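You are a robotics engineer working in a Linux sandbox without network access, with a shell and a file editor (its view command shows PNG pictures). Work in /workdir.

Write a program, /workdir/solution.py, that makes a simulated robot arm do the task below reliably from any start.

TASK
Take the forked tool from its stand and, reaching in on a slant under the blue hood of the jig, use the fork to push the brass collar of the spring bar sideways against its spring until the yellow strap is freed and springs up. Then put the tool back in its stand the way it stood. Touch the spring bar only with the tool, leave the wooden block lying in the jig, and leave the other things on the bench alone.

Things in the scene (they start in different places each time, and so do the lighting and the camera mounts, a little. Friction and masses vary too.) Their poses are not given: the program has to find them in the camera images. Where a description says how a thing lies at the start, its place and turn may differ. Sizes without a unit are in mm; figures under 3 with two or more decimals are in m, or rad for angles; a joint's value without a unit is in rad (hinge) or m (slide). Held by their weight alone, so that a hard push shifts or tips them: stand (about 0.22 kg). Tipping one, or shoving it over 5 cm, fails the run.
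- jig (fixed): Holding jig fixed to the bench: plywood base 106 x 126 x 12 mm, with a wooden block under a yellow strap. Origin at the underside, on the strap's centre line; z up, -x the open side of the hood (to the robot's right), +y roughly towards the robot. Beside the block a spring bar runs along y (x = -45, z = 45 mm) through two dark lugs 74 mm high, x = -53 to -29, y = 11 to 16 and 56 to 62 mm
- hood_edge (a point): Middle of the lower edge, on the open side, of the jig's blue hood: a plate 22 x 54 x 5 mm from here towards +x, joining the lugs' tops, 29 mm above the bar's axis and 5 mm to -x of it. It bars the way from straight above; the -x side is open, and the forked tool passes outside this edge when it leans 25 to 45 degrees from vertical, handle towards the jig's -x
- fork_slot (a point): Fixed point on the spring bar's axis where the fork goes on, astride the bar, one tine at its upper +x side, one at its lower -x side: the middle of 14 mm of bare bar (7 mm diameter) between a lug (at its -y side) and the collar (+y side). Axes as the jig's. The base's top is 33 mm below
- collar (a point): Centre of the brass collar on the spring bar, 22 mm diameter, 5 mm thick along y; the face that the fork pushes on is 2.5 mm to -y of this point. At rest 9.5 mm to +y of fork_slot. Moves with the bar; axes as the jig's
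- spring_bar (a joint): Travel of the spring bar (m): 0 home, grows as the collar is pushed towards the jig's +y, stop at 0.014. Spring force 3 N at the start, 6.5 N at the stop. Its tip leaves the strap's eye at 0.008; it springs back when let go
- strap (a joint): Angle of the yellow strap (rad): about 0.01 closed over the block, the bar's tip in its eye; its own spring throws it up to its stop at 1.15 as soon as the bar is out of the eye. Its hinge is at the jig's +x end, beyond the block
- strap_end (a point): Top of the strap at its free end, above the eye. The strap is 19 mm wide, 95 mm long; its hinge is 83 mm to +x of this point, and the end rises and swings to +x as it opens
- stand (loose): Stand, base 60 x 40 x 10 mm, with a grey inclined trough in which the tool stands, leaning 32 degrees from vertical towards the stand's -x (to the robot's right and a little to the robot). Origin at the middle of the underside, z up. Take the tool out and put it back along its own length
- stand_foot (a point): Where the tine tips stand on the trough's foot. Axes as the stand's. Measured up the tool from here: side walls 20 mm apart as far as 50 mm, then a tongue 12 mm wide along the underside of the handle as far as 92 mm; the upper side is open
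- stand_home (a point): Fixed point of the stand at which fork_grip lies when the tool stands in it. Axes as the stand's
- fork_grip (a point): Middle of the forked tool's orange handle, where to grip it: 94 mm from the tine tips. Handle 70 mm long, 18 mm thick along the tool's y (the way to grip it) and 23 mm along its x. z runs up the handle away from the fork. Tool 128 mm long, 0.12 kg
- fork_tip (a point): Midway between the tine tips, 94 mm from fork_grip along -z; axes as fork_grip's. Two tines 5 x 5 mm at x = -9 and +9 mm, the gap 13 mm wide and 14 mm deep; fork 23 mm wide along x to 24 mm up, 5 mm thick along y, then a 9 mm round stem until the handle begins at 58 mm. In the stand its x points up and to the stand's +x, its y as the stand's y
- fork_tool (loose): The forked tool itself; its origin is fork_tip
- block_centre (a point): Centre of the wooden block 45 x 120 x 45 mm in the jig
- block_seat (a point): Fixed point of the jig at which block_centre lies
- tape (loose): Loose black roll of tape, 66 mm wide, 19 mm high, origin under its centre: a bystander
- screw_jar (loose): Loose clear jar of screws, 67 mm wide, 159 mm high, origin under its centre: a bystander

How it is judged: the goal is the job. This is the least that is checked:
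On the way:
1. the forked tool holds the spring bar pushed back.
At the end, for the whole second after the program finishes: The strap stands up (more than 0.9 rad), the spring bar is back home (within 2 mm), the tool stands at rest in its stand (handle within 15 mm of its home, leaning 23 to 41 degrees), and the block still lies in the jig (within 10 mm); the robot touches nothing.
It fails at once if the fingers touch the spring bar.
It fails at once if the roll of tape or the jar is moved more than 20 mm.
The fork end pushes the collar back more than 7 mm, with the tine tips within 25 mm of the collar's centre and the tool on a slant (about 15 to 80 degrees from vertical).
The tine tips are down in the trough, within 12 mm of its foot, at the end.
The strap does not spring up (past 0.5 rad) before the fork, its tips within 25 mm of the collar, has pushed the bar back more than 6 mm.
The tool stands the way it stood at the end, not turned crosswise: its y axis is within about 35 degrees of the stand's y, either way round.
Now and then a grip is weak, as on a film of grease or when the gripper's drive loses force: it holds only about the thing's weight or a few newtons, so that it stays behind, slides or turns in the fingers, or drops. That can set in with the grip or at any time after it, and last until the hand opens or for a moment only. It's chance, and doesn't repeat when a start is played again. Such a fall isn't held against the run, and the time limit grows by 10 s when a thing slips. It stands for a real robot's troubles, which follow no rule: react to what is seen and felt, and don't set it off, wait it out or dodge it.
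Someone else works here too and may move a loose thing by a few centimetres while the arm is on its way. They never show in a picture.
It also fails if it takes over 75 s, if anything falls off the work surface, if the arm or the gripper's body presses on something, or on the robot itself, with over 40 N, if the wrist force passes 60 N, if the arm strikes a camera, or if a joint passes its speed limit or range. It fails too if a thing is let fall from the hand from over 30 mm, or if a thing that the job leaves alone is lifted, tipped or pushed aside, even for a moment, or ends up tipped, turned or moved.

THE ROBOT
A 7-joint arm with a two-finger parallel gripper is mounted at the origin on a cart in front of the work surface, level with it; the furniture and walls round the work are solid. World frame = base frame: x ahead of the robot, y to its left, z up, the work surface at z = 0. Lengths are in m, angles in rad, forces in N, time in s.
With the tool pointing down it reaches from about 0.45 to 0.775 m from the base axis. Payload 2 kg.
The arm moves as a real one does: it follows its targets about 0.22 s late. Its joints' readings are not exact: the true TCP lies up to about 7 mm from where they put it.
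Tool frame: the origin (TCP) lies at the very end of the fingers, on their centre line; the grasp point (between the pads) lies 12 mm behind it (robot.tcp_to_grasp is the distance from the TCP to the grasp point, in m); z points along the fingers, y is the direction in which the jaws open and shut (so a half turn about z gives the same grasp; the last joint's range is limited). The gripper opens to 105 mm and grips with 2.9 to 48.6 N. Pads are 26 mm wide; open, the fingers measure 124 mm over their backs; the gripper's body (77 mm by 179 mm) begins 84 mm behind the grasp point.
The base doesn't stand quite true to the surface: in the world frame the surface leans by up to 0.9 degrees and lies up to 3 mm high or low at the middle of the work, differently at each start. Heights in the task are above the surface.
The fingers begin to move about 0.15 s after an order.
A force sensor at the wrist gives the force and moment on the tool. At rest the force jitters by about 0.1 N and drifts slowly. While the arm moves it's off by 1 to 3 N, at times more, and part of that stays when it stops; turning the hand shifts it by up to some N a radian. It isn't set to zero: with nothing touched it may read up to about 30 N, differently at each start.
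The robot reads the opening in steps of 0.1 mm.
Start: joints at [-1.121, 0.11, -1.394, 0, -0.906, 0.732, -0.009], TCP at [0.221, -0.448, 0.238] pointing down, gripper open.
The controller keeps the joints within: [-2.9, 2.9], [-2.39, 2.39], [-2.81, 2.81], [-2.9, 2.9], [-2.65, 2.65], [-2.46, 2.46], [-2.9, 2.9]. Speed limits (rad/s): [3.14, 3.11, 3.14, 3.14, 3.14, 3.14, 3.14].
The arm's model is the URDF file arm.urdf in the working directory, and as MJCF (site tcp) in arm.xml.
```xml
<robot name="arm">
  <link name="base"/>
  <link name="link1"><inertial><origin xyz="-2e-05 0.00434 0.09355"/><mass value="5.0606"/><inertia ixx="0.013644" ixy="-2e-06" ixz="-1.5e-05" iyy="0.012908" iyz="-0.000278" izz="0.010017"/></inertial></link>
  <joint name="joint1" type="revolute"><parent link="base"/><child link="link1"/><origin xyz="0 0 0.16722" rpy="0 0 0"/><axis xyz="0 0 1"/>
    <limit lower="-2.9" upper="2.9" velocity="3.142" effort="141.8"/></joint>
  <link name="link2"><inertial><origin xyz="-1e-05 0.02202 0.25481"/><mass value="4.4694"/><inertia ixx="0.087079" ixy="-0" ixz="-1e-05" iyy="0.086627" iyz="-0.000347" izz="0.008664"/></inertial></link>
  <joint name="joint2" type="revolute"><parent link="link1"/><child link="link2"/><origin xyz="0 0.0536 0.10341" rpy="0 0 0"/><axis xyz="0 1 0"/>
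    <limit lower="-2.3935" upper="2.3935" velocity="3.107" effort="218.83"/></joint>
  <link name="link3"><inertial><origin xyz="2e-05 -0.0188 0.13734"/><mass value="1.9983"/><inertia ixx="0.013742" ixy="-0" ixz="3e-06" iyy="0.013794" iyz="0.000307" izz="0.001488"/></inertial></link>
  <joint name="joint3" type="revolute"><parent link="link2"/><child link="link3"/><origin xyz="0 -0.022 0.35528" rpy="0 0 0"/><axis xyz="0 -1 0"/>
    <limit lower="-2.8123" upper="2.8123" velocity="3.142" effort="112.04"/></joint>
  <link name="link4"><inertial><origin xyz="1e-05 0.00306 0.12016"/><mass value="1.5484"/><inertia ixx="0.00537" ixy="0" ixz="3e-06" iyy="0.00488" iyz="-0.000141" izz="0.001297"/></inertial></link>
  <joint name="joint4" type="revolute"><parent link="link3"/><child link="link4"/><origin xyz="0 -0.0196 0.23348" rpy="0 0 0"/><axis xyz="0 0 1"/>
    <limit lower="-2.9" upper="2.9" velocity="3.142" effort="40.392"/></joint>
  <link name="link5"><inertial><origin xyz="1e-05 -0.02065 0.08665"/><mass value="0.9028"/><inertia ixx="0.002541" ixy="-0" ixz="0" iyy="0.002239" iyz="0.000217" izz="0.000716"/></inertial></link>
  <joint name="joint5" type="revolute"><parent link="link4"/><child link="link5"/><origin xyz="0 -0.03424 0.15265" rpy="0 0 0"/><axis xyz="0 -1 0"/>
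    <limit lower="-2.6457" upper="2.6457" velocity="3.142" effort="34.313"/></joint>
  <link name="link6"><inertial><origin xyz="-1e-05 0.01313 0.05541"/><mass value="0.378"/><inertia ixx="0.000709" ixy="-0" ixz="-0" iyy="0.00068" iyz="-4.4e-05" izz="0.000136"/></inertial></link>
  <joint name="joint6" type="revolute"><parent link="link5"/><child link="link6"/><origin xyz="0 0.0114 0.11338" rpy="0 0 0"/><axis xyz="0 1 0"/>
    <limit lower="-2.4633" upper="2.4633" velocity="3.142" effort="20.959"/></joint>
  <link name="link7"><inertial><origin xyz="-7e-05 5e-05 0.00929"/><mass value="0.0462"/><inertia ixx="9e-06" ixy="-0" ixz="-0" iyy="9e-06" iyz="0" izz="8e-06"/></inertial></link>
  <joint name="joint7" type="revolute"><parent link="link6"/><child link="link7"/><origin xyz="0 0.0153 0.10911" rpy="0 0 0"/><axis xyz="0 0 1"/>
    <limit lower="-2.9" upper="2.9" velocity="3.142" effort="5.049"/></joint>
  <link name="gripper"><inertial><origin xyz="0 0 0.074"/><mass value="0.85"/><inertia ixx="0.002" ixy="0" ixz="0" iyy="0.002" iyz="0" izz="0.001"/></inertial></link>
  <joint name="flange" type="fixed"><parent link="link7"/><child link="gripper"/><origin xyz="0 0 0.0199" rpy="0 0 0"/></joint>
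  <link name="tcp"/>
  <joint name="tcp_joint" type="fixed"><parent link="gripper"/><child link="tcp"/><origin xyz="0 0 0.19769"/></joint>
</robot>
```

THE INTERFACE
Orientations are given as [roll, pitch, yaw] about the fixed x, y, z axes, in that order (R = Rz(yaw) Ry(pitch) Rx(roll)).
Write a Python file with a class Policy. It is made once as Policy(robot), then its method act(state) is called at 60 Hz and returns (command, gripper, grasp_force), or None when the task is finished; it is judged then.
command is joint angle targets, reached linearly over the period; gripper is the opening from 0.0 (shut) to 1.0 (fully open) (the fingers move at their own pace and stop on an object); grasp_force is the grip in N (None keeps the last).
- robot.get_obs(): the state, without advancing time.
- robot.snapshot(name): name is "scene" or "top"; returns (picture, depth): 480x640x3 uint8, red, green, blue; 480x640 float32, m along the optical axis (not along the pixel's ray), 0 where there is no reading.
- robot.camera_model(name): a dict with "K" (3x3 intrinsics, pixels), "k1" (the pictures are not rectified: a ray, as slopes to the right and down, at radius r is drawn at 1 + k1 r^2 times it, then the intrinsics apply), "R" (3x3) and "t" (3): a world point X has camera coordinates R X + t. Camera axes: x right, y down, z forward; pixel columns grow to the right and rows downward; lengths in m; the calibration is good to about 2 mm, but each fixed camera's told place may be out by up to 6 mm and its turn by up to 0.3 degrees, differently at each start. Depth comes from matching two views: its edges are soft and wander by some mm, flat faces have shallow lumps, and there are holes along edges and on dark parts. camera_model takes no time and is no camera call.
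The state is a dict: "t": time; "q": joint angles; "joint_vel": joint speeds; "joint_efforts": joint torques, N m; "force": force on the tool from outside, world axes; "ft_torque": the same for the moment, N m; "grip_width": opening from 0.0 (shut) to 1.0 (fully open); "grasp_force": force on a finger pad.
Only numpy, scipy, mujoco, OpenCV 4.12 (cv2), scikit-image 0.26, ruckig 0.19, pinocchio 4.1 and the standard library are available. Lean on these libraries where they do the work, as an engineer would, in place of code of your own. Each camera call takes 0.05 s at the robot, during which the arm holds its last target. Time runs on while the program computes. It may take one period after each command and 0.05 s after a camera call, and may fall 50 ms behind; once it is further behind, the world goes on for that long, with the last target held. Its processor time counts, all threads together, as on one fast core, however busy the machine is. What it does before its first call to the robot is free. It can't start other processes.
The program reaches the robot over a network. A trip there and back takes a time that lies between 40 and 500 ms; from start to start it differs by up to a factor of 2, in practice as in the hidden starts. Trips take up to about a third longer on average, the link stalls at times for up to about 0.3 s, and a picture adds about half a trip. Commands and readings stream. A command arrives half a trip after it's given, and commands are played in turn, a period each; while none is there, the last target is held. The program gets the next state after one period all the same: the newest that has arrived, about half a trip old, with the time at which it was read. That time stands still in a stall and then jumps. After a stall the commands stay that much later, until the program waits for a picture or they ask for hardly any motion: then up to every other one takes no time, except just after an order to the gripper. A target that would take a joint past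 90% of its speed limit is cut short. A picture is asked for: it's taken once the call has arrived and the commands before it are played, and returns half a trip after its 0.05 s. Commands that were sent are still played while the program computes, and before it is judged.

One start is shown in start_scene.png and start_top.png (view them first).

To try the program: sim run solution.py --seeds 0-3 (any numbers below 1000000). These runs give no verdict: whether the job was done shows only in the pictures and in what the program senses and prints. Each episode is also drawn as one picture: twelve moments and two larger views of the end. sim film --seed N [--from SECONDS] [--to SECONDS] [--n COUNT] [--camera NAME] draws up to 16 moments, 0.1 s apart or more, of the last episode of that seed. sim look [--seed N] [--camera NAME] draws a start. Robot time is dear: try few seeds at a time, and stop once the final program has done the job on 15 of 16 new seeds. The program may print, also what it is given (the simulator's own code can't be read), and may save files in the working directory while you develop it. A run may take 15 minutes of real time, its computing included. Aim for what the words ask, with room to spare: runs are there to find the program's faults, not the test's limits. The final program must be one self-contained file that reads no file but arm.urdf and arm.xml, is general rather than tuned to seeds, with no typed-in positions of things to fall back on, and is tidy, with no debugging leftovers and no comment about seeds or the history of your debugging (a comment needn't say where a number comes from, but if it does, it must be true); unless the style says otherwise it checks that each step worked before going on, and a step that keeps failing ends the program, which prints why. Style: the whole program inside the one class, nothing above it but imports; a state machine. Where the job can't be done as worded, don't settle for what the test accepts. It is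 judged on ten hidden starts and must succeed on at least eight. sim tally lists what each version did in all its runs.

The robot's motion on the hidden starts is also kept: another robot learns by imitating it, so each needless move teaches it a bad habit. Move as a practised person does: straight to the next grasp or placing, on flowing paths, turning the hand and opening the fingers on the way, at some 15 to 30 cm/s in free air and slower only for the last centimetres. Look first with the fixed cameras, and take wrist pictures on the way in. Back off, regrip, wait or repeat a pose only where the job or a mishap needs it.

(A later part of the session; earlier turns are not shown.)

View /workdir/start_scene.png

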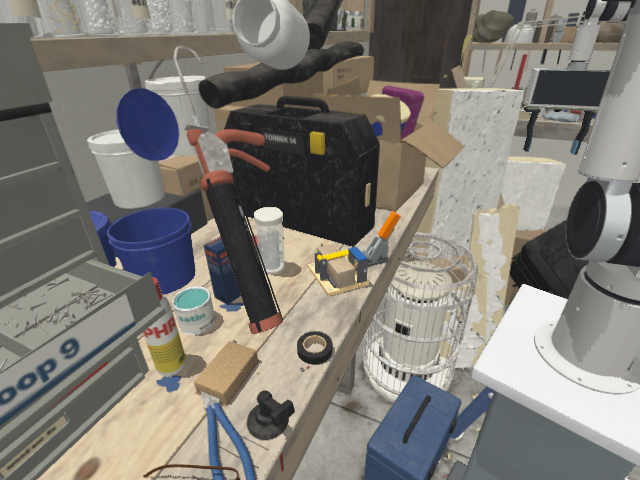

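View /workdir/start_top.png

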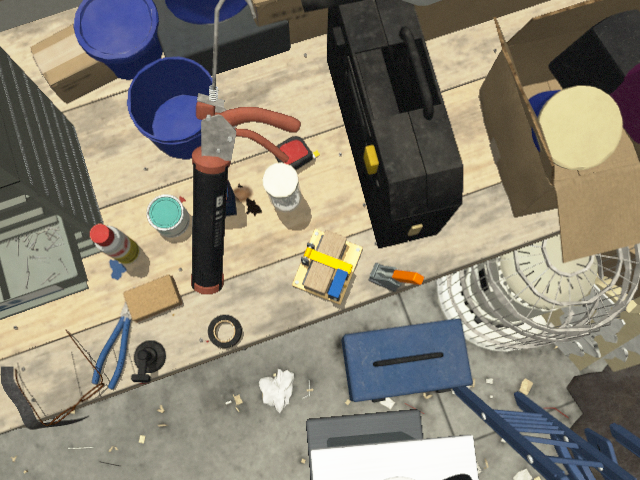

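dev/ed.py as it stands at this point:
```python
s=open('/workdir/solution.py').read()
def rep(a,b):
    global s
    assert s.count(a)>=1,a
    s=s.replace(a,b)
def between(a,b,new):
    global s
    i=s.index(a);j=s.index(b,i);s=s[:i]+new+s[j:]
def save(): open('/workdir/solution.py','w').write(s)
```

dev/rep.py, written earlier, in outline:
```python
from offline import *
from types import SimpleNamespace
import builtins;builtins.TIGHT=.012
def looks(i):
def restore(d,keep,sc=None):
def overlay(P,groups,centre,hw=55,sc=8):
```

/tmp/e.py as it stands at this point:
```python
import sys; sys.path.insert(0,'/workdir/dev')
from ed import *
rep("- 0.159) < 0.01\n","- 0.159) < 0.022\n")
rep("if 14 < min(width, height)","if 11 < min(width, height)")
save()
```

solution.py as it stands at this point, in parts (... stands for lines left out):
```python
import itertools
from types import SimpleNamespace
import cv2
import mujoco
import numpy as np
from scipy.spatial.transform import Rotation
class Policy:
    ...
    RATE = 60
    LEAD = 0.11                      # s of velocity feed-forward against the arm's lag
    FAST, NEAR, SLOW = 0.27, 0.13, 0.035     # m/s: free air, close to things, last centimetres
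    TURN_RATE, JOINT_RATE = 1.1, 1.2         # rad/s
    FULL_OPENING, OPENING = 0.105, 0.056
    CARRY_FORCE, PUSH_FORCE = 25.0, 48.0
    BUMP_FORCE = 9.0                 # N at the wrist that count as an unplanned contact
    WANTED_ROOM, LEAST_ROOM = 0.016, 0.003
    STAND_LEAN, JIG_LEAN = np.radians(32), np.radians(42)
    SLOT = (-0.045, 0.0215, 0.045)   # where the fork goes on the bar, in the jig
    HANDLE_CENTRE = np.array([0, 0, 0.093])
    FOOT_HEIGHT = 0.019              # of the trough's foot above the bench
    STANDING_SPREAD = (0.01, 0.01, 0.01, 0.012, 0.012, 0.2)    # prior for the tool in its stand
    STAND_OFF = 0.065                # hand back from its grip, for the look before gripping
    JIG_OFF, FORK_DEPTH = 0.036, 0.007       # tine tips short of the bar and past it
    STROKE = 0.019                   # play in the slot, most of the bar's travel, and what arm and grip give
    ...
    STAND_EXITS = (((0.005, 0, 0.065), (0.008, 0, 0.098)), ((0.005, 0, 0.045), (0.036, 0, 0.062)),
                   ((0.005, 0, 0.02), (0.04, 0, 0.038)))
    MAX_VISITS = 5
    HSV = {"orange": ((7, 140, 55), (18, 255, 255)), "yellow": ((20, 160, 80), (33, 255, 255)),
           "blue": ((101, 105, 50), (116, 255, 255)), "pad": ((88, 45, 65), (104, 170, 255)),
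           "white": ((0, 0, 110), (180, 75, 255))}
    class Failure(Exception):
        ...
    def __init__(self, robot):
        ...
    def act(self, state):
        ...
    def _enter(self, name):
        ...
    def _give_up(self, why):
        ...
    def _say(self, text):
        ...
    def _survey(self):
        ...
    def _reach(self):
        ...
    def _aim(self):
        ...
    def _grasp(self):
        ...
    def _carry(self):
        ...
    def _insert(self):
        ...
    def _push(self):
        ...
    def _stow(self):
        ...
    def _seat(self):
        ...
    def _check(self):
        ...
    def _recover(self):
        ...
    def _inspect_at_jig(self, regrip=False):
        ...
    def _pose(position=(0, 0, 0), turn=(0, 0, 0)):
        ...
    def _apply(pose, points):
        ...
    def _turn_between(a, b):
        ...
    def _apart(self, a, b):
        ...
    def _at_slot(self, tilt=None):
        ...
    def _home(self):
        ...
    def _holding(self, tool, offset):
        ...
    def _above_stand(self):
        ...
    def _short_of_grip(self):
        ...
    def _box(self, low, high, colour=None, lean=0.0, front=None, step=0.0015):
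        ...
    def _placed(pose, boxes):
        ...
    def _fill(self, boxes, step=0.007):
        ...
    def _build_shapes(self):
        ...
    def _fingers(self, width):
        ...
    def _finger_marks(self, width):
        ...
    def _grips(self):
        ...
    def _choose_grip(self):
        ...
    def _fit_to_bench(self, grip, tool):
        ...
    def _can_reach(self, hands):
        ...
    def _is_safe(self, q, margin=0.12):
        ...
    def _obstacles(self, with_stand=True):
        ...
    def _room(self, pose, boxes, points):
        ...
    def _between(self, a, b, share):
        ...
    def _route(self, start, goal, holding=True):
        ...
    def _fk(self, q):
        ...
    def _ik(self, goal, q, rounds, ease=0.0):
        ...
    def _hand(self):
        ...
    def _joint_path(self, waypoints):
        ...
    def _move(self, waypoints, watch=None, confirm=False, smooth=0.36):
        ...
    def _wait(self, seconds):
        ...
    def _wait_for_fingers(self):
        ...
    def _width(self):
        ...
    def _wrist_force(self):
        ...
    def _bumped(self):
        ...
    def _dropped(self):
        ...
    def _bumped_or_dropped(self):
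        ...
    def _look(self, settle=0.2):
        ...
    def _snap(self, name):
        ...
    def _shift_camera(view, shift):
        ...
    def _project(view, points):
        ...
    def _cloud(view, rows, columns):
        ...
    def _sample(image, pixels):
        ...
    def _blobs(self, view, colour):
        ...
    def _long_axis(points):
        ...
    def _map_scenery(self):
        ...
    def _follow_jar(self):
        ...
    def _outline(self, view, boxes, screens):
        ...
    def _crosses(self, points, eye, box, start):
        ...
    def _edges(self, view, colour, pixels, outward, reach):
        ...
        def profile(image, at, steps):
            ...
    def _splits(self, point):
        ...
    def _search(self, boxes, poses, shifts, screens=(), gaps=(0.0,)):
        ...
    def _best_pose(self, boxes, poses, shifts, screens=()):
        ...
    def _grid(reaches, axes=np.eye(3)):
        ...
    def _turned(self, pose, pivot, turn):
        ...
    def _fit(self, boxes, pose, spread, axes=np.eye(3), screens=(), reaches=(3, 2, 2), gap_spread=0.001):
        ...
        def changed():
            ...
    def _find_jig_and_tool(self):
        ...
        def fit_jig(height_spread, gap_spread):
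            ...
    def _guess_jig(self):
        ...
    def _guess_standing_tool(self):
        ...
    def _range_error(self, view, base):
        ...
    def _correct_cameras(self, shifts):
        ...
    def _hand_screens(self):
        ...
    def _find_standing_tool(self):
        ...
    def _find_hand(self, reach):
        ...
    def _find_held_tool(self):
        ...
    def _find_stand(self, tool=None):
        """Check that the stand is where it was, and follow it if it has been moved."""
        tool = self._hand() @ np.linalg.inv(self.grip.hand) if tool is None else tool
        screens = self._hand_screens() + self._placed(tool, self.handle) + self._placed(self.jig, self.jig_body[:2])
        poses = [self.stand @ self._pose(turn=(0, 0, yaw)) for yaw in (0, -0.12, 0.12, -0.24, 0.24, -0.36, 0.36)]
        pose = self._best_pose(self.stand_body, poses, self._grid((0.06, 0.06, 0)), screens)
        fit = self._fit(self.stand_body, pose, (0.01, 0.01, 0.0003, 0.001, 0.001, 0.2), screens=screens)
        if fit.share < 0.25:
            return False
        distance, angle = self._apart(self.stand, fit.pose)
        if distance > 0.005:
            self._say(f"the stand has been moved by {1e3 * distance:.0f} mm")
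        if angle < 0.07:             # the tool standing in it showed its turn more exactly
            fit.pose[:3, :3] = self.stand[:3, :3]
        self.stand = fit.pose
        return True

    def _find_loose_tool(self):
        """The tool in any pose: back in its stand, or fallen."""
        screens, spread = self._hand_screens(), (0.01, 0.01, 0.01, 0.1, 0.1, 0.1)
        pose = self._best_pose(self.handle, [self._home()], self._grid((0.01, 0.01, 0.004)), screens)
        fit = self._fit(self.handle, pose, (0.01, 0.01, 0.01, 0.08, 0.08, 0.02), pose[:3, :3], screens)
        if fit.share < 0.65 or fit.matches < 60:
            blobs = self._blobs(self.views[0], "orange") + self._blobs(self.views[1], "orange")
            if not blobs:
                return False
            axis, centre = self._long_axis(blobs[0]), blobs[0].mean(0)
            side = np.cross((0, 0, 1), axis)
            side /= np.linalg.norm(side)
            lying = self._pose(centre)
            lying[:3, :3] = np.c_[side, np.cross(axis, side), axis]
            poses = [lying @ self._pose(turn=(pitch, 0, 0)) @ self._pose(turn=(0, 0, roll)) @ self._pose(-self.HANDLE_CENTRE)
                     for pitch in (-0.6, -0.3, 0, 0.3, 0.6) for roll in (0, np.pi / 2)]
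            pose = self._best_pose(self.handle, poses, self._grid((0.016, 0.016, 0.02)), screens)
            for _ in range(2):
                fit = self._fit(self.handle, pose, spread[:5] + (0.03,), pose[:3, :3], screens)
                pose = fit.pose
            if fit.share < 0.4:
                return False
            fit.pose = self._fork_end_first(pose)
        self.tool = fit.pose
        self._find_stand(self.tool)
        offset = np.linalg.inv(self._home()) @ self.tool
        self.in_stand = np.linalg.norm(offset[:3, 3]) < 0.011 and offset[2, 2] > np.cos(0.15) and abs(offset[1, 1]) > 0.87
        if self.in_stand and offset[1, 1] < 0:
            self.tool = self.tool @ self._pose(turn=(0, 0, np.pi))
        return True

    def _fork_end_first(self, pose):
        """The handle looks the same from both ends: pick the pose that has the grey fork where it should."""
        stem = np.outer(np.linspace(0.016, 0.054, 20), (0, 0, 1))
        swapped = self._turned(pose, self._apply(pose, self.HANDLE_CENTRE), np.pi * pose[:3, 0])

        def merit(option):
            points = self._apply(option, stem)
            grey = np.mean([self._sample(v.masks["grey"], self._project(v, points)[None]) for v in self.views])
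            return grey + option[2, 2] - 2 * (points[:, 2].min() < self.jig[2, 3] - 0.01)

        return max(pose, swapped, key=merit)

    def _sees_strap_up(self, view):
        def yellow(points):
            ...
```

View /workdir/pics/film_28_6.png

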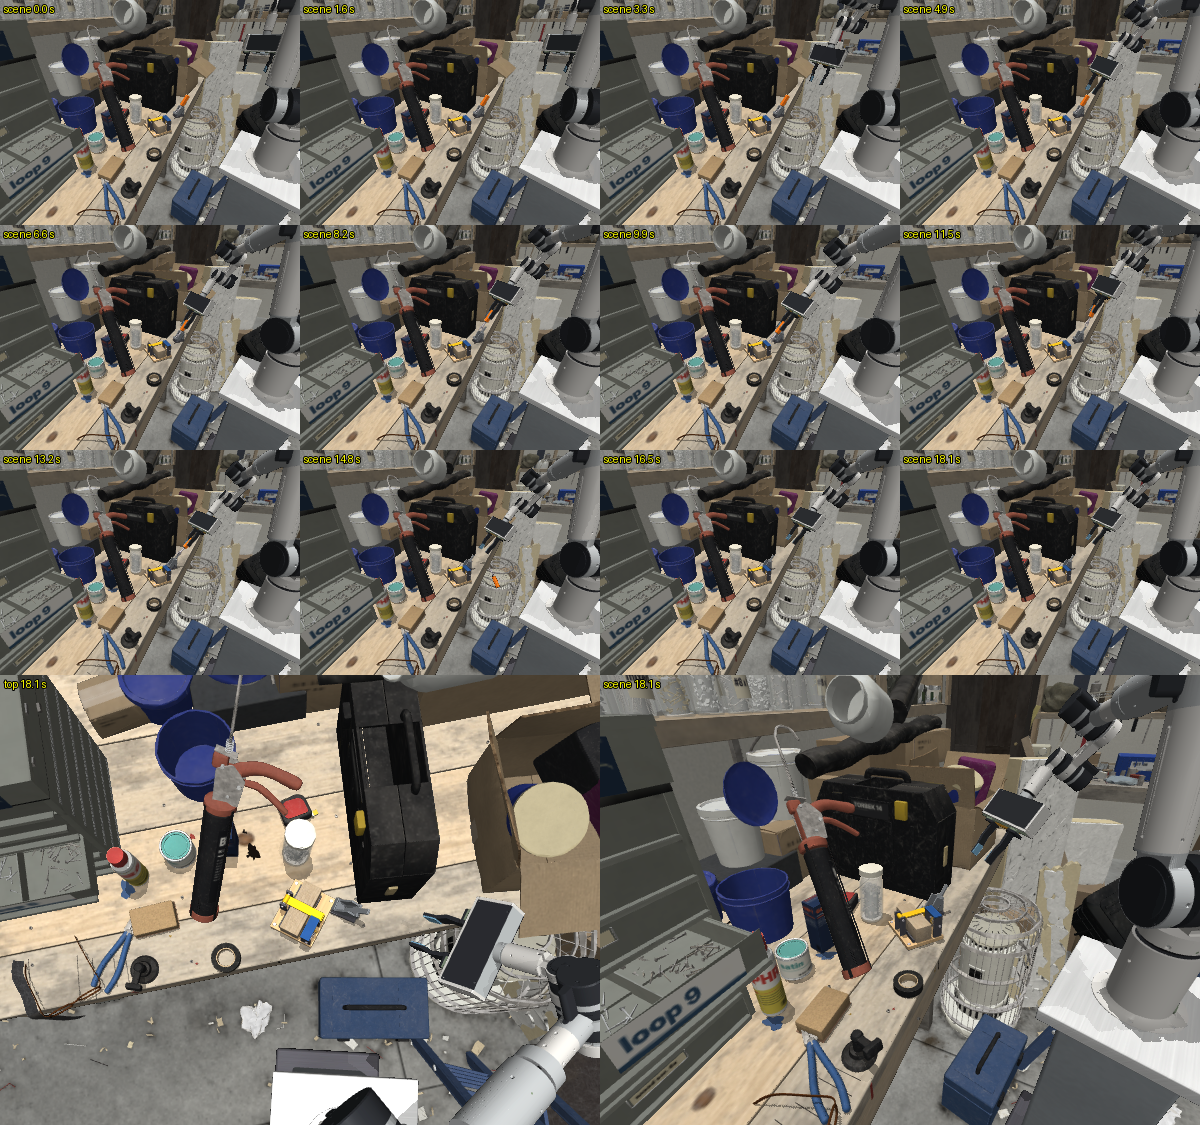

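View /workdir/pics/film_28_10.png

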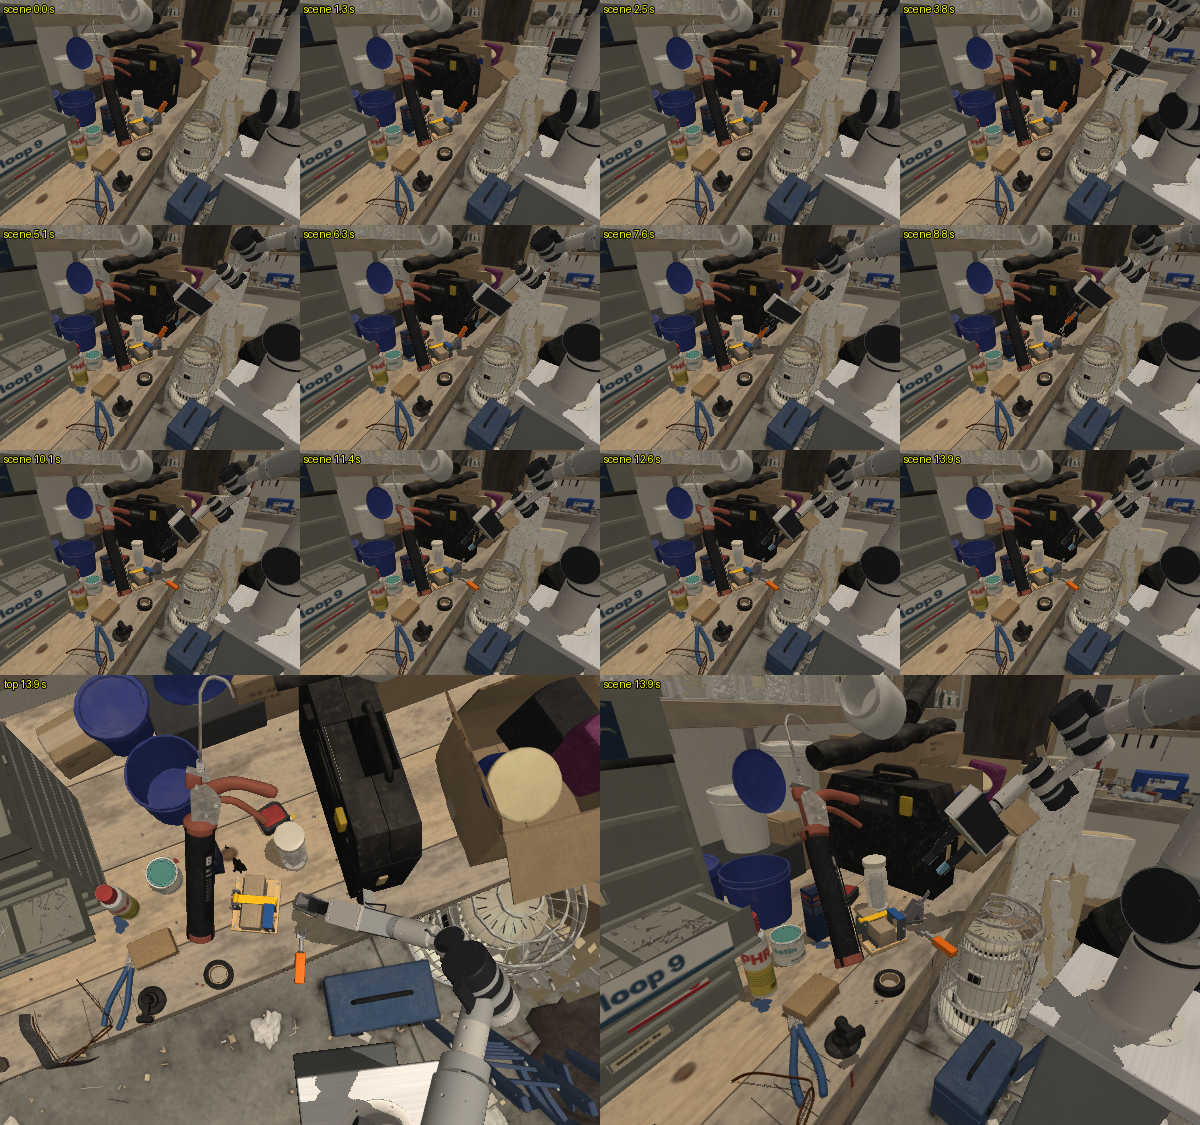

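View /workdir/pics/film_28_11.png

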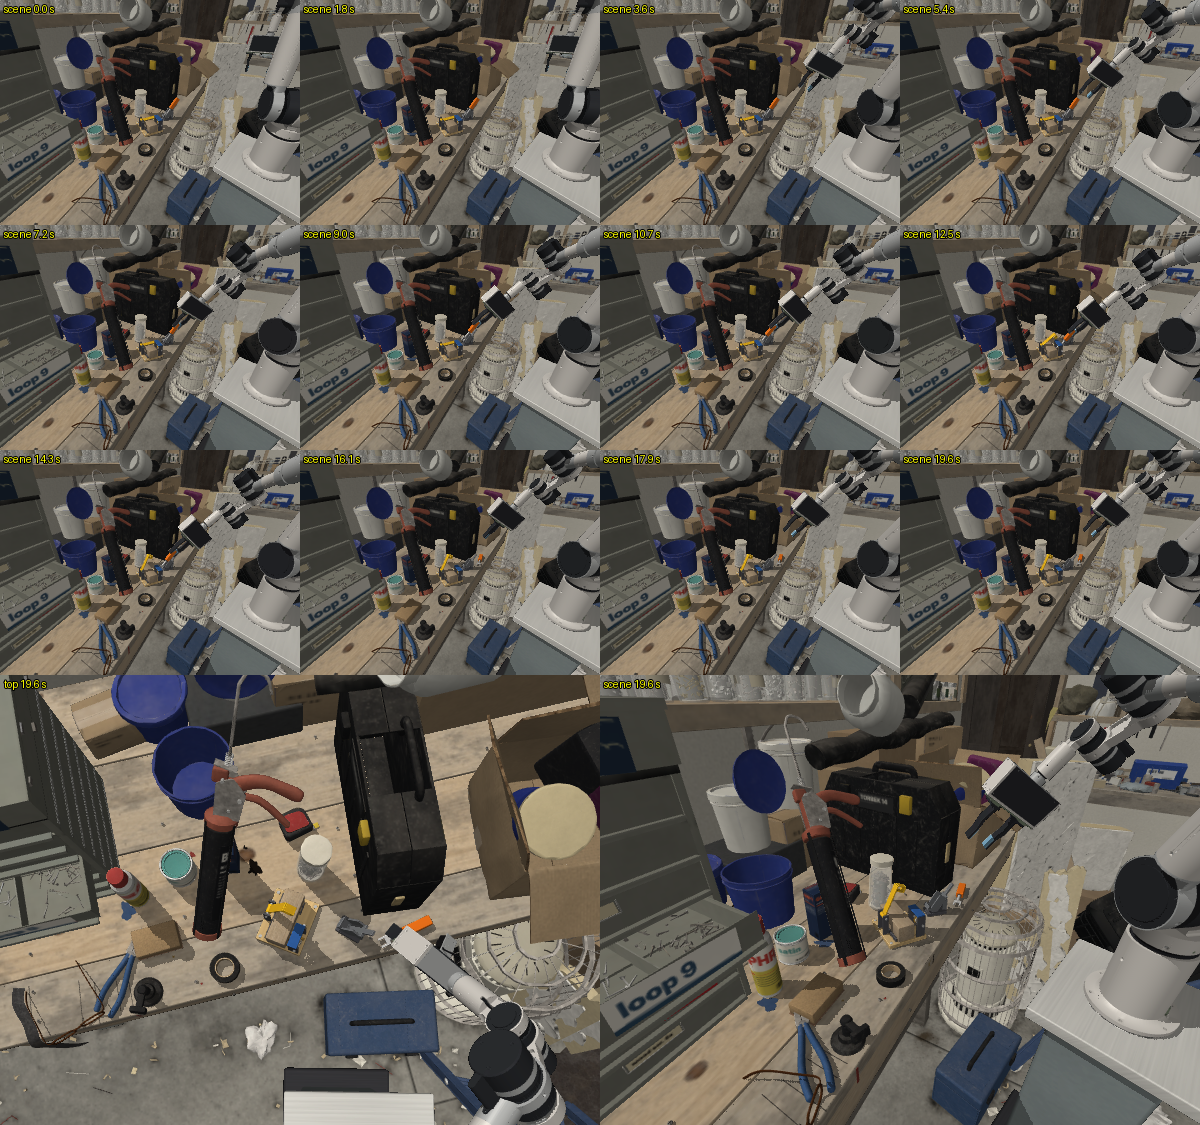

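```bash
cd /workdir && sim film --seed 6 --from 11.6 --to 15.0 --n 12 --camera scene; HW=50 SC=6 python3 dev/rep.py 19:2 19:3 18:3 20:4; python3 - <<'EOF'
import pickle,numpy as np
np.set_printoptions(precision=1,suppress=True)
sh,log,_=pickle.load(open('/workdir/data/r19.pkl','rb'))
for l in [l for l in log if l[3]=='seat'][::6]: print('%.2f'%l[0]['t'],l[4][:3,3]*1e3,l[5],'%.1f'%(l[0]['grip_width']*105),'%.1f'%l[0]['grasp_force'],l[2])
EOF
```

```text
picture: /workdir/pics/part_0_6.png
19 2 carry
     fit dark [442.85  10.62 135.79] [-179.79  -41.89   66.12] gap -0.1 n 745 share 0.84  64ms
     fit orange [464.13  59.1   71.85] [  0.02 -40.37  66.19] gap 0.2 n 113 share 1.00  20ms
     fit orange [464.7   60.4   72.93] [  0.06 -41.71  66.18] gap 0.2 n 115 share 1.00  16ms
19 3 stow
     fit dark [ 454.61 -130.26  181.98] [179.01 -31.97  66.06] gap -0.8 n 776 share 0.88  59ms
     fit orange [ 466.97 -104.65   99.7 ] [ -1.02 -23.61  65.96] gap -0.6 n 149 share 0.96  29ms
     fit grey [494.45 -53.75  21.68] [-1.05  0.47 64.72] gap 0.2 n 296 share 0.88  66ms
18 3 check
     fit orange [528.1   91.49  15.58] [ -0.57 -32.1   59.96] gap 0.0 n 0 share 0.00  12ms
     fit orange [424.73 118.57  78.11] [ 168.04   -0.54 -105.02] gap 0.3 n 141 share 0.58  15ms
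     fit orange [425.63 118.49  78.02] [ 167.18   -0.58 -104.62] gap 0.3 n 142 share 0.58  14ms
     fit grey [536.9  101.15  19.71] [-0.49 -0.1  60.02] gap -0.3 n 160 share 0.72  83ms
20 4 check
     fit orange [514.93  19.92  13.06] [ -1.22 -31.72  60.31] gap 0.0 n 0 share 0.00  14ms
     fit orange [ 545.52 -195.42  -60.78] [  44.07    3.96 -152.12] gap 1.3 n 217 share 0.94  14ms
     fit orange [ 545.58 -195.42  -60.65] [  44.07    4.95 -153.02] gap 1.0 n 222 share 0.95  15ms
     fit grey [501.56  28.84  15.1 ] [-1.03  0.27 62.16] gap 0.7 n 233 share 0.71  71ms
10.86 [ 454.6 -130.3  182. ] [ 0.  -0.8  0.8] 18.0 2.9 0.0
12.13 [ 455.  -129.7  181. ] [ 0.3 -0.1  0. ] 18.0 2.9 0.0
12.22 [ 457.  -126.5  175.4] [ 0.2 -0.1  0.1] 18.0 2.9 0.0
12.22 [ 460.7 -120.8  165.6] [ 0.2 -0.   0.1] 18.0 2.9 0.0
12.44 [ 464.6 -115.   155. ] [ 0.2 -0.2  0.2] 18.0 2.9 0.0
12.56 [ 467.7 -109.3  143.8] [ 0.2 -0.1 -0. ] 18.0 2.9 0.0
12.64 [ 470.5 -103.6  132.5] [ 0.4 -0.5  0.2] 18.0 2.9 0.0
12.72 [473.2 -98.3 121.7] [-1.7 -0.5 -0.2] 18.0 2.9 0.0
12.83 [474.9 -94.6 114.1] [-2.3 -2.3  6.7] 18.0 2.9 0.0
12.94 [475.8 -92.8 110. ] [-0.3 -2.2  6.3] 18.0 2.9 0.0
13.03 [476.4 -91.5 106.8] [ 0.4 -1.4 -1.7] 18.0 2.9 0.0
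13.12 [477.  -90.3 103.8] [0.4 0.8 0.7] 18.0 2.9 0.0
13.25 [477.4 -89.6 102. ] [-0.4 -1.3  0.2] 18.0 2.9 0.0
13.36 [477.4 -89.4 101.6] [-0.4 -1.1  1.1] 18.0 2.9 0.0
13.43 [477.4 -89.4 101.6] [-0.9 -0.6  1.6] 18.0 2.9 0.0
13.53 [477.4 -89.4 101.6] [-0.4 -0.5  2. ] 18.0 2.9 0.0
13.66 [477.4 -89.4 101.6] [-0.3 -1.3  2.5] 18.0 2.9 0.0
13.74 [477.4 -89.4 101.6] [-0.1 -2.   3.2] 18.0 2.9 0.0
13.79 [477.4 -89.4 101.6] [-0.9 -2.7  3.8] 18.0 2.9 0.0
13.89 [477.4 -89.4 101.6] [-1.  -2.7  3.8] 18.0 2.9 0.056
14.05 [477.4 -89.4 101.6] [-1.3 -2.8  3.7] 18.0 2.9 0.056
14.15 [477.4 -89.4 101.6] [-1.4 -2.8  4. ] 18.0 2.9 0.056
14.26 [477.3 -89.6 101.9] [-1.4 -2.7  4. ] 18.0 2.9 0.056
14.32 [476.2 -92.1 105.2] [-1.4 -2.5  4. ] 17.9 25.0 0.056
14.43 [473.4 -98.3 113.3] [-1.5 -2.9  4.2] 17.9 25.0 0.056
14.57 [ 469.8 -105.7  123.2] [ 0.1 -0.1  1.5] 35.3 0.0 0.056
14.59 [ 466.2 -113.3  133.2] [0.1 0.  1.6] 39.5 0.0 0.056
14.59 [ 462.7 -120.6  142.9] [0.1 0.  1.6] 39.5 0.0 0.056
14.86 [ 460.2 -125.6  149.5] [0.2 0.  0.6] 56.0 0.0 0.056
14.94 [ 459.5 -127.   151.4] [-0.5  0.7  1.5] 56.0 0.0 0.056
```

View /workdir/pics/part_0_6.png

View /workdir/pics/a.png

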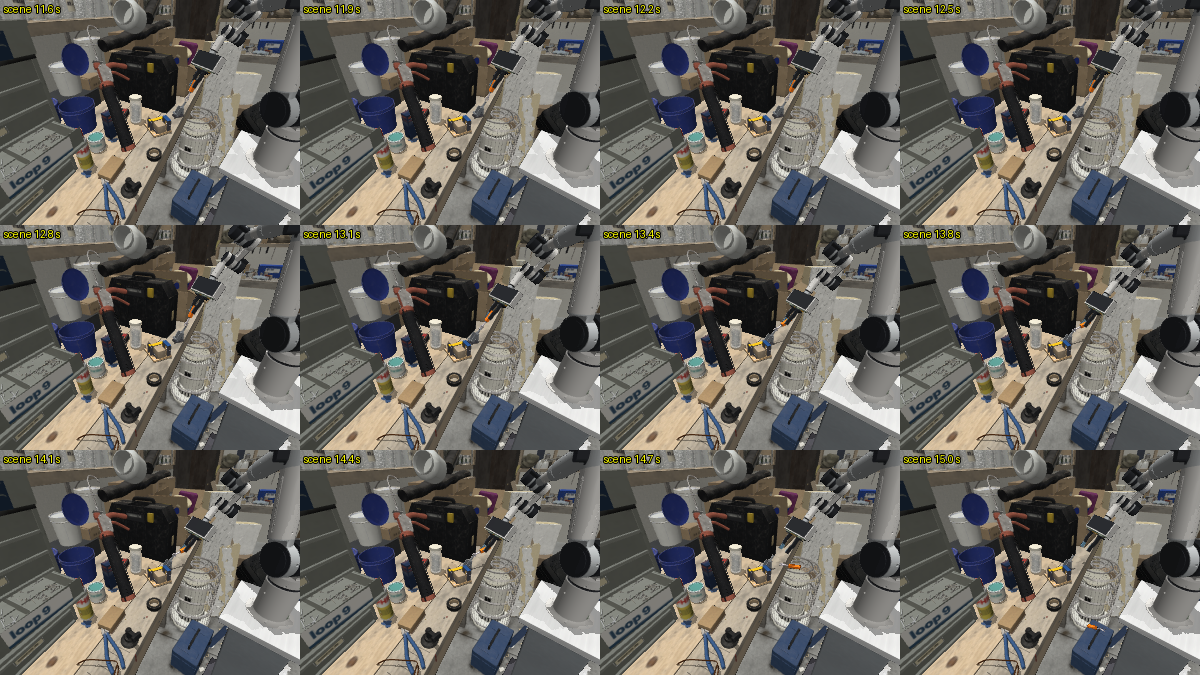

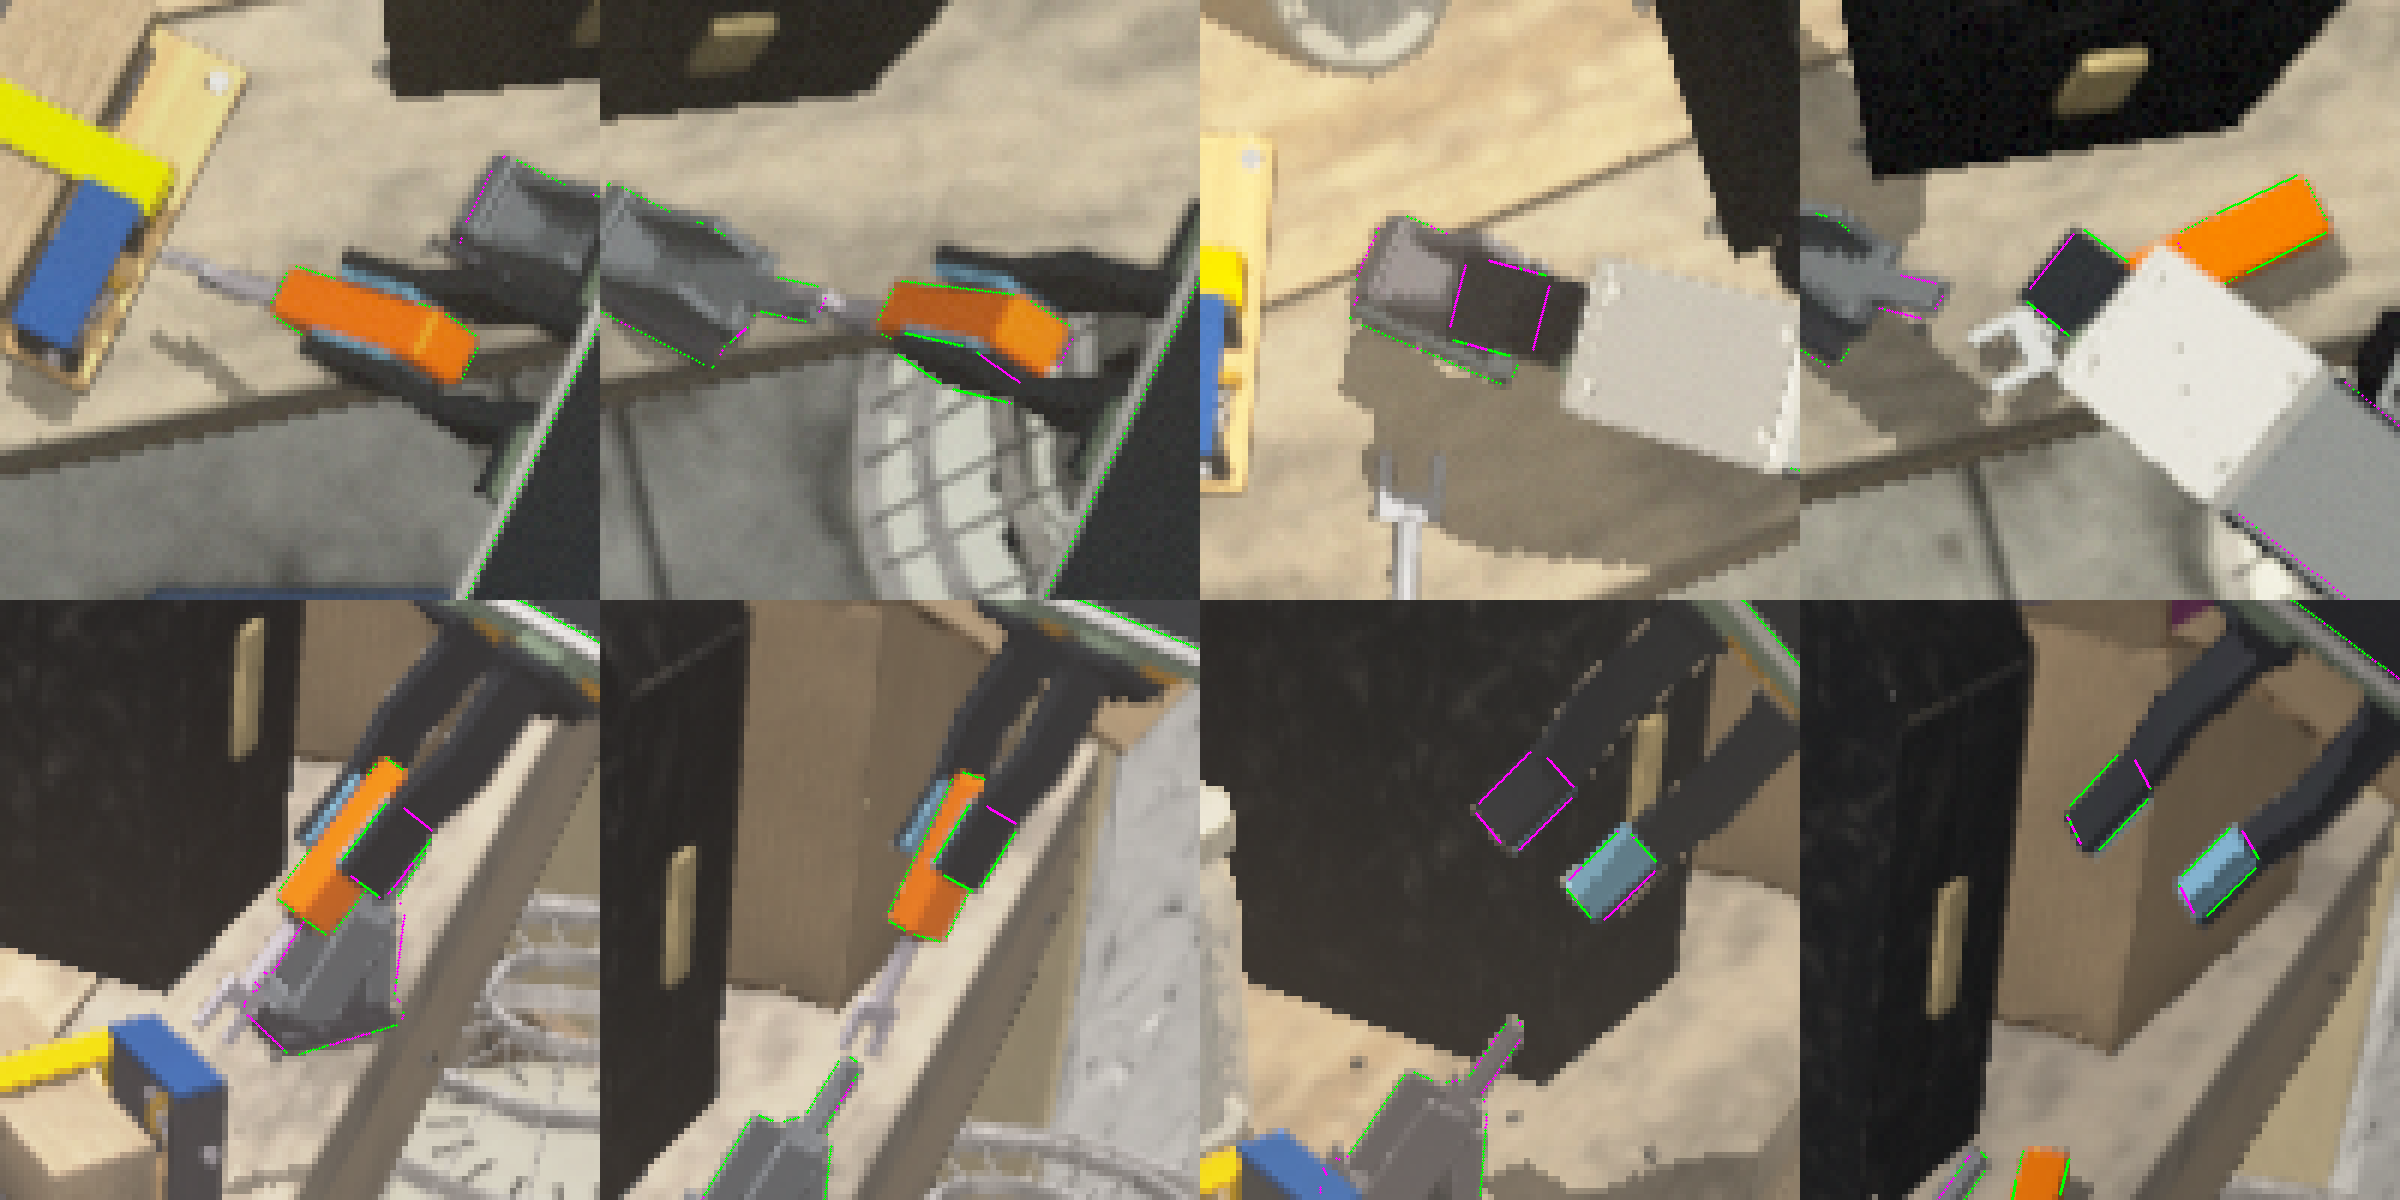

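```bash
cd /workdir && cat > /tmp/e.py <<'EOF'
import sys; sys.path.insert(0,'/workdir/dev')
from ed import *
between("        if fit.share < 0.65 or fit.matches < 60:\n            blobs","        self.tool = fit.pose\n        self._find_stand(self.tool)",'''        if fit.share < 0.65 or fit.matches < 60:
            fit = self._fit_fallen_tool(screens)
            if fit is None:
                return False
''')
rep('''        screens, spread = self._hand_screens(), (0.01, 0.01, 0.01, 0.1, 0.1, 0.1)
        pose = self._best_pose(self.handle, [self._home()]''','''        screens = self._hand_screens()
        pose = self._best_pose(self.handle, [self._home()]''')
rep('''    def _fork_end_first(self''','''    def _fit_fallen_tool(self, screens):
        """The best fit to any orange patch, with the handle flat or propped up along the patch."""
        fits = []
        for points in self._blobs(self.views[0], "orange")[:2] + self._blobs(self.views[1], "orange")[:1]:
            points = points[np.linalg.norm(points - np.median(points, 0), axis=1) < 0.045]
            if len(points) < 20:
                continue
            x, y = self._long_axis(points[:, :2])
            along = self._pose(np.median(points, 0), (0, 0, np.arctan2(y, x)))
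            poses = [along @ self._pose(turn=(0, lean, 0)) @ self._pose(-self.HANDLE_CENTRE, (0, 0, roll))
                     for lean in np.linspace(0.37, 2.77, 9) for roll in (0, np.pi / 2)]
            pose = self._best_pose(self.handle, poses, self._grid((0.02, 0.02, 0.02)), screens)
            for _ in range(2):
                fits.append(self._fit(self.handle, pose, (0.01, 0.01, 0.01, 0.1, 0.1, 0.03), pose[:3, :3], screens))
                pose = fits[-1].pose
        fit = max(fits, key=lambda f: f.matches * f.share, default=None)
        if fit is None or fit.share < 0.5:
            return None
        fit.pose = self._fork_end_first(fit.pose)
        return fit

    def _fork_end_first(self''')
save()
EOF
python3 /tmp/e.py; cat > dev/fall.py <<'EOF'
from rep import *
for a in sys.argv[1:]:
    i,k=map(int,a.split(':'));L,log,scn=looks(i);d,keep=L[k];P=restore(d,keep,scn);spy(P);print(i,k,P.state,pp(P.jig))
    for v in P.views: print([ (len(b),np.median(b,0)*1e3) for b in P._blobs(v,'orange')])
    t=time.time();print(P._find_loose_tool(),pp(P.tool),'z axis',P.tool[:3,2],'y',P.tool[:3,1],time.time()-t)
    try:
        g=P._choose_grip();print(g, pp(P.tool@g.hand))
    except P.Failure as e: print(e)
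EOF
python3 dev/fall.py 18:3 20:4
```

```text
18 3 check [546.32 211.93   1.37] [ 0.07  0.05 78.75]
[(247, array([396.66, 126.7 ,  17.53]))]
[(290, array([391.14, 127.87,  16.17])), (80, array([304.44, 566.82,  30.6 ])), (41, array([411.88, 614.83,  20.24])), (38, array([359.28, 573.38,  31.63]))]
     fit orange [528.1   91.49  15.58] [ -0.57 -32.1   59.96] gap 0.0 n 0 share 0.00  12ms
     fit orange [478.28 109.54   9.07] [ 87.72  -0.63 -99.97] gap 0.6 n 238 share 0.98  18ms
     fit orange [478.28 109.51   8.89] [ 87.61  -0.96 -99.97] gap 0.6 n 237 share 0.97  27ms
     fit orange [478.27 109.5    9.08] [ 87.74  -0.61 -99.99] gap 0.6 n 237 share 0.97  20ms
     fit orange [478.28 109.5    8.89] [ 87.61  -0.94 -99.97] gap 0.6 n 238 share 0.98  23ms
     fit grey [536.9  101.15  19.71] [-0.49 -0.1  60.02] gap -0.3 n 160 share 0.72  54ms
True [478.28 109.54   9.07] [ 87.72  -0.63 -99.97] z axis [-0.98  0.17  0.04] y [0.04 0.   1.  ] 0.5729262828826904
 11.9 s check: grip across 23 mm, with 46 mm of room
namespace(hand=array([[ 0.  , -1.  ,  0.  ,  0.  ],
       [-0.71, -0.  , -0.71, -0.  ],
       [ 0.71, -0.  , -0.71,  0.11],
       [ 0.  ,  0.  ,  0.  ,  1.  ]]), width=0.023, tilt=0, drawn=(0.005, 0, 0.065), clear=(0.008, 0, 0.098)) [374.15 127.88  13.27] [-179.14   42.72  170.61]
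20 4 check [514.34 163.55  -4.6 ] [-0.07  0.21 69.46]
[(232, array([ 510.37, -142.38,   12.88])), (124, array([466.88, 334.8 ,  42.45]))]
[(120, array([ 502.32, -121.23,   14.11])), (41, array([401.04, 607.28,   9.92])), (36, array([293.63, 568.02,  24.1 ]))]
     fit orange [514.93  19.92  13.06] [ -1.22 -31.72  60.31] gap 0.0 n 0 share 0.00  29ms
     fit orange [ 545.96 -209.2    -5.96] [  77.21    3.21 -153.28] gap 0.5 n 202 share 0.99  23ms
     fit orange [ 545.88 -209.35   -5.45] [  77.56    4.41 -153.63] gap 0.4 n 203 share 0.99  23ms
     fit orange [464.41 301.07 110.19] [-177.58   20.29  -95.4 ] gap 0.0 n 61 share 0.25  27ms
     fit orange [464.28 301.68 109.94] [-177.35   19.82  -95.31] gap 0.0 n 57 share 0.23  24ms
     fit orange [ 546.06 -209.2    -5.93] [  77.28    2.89 -153.15] gap 0.5 n 202 share 0.99  24ms
     fit orange [ 545.89 -209.35   -5.46] [  77.56    4.24 -153.58] gap 0.4 n 203 share 0.99  23ms
     fit grey [501.56  28.84  15.1 ] [-1.03  0.27 62.16] gap 0.7 n 233 share 0.71  81ms
True [462.44 -48.    34.51] [-102.44    4.41 -153.63] z axis [ 0.45 -0.87 -0.21] y [-0.03  0.23 -0.97] 0.9700582027435303
no grip on the tool keeps the hand clear of the things around
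```

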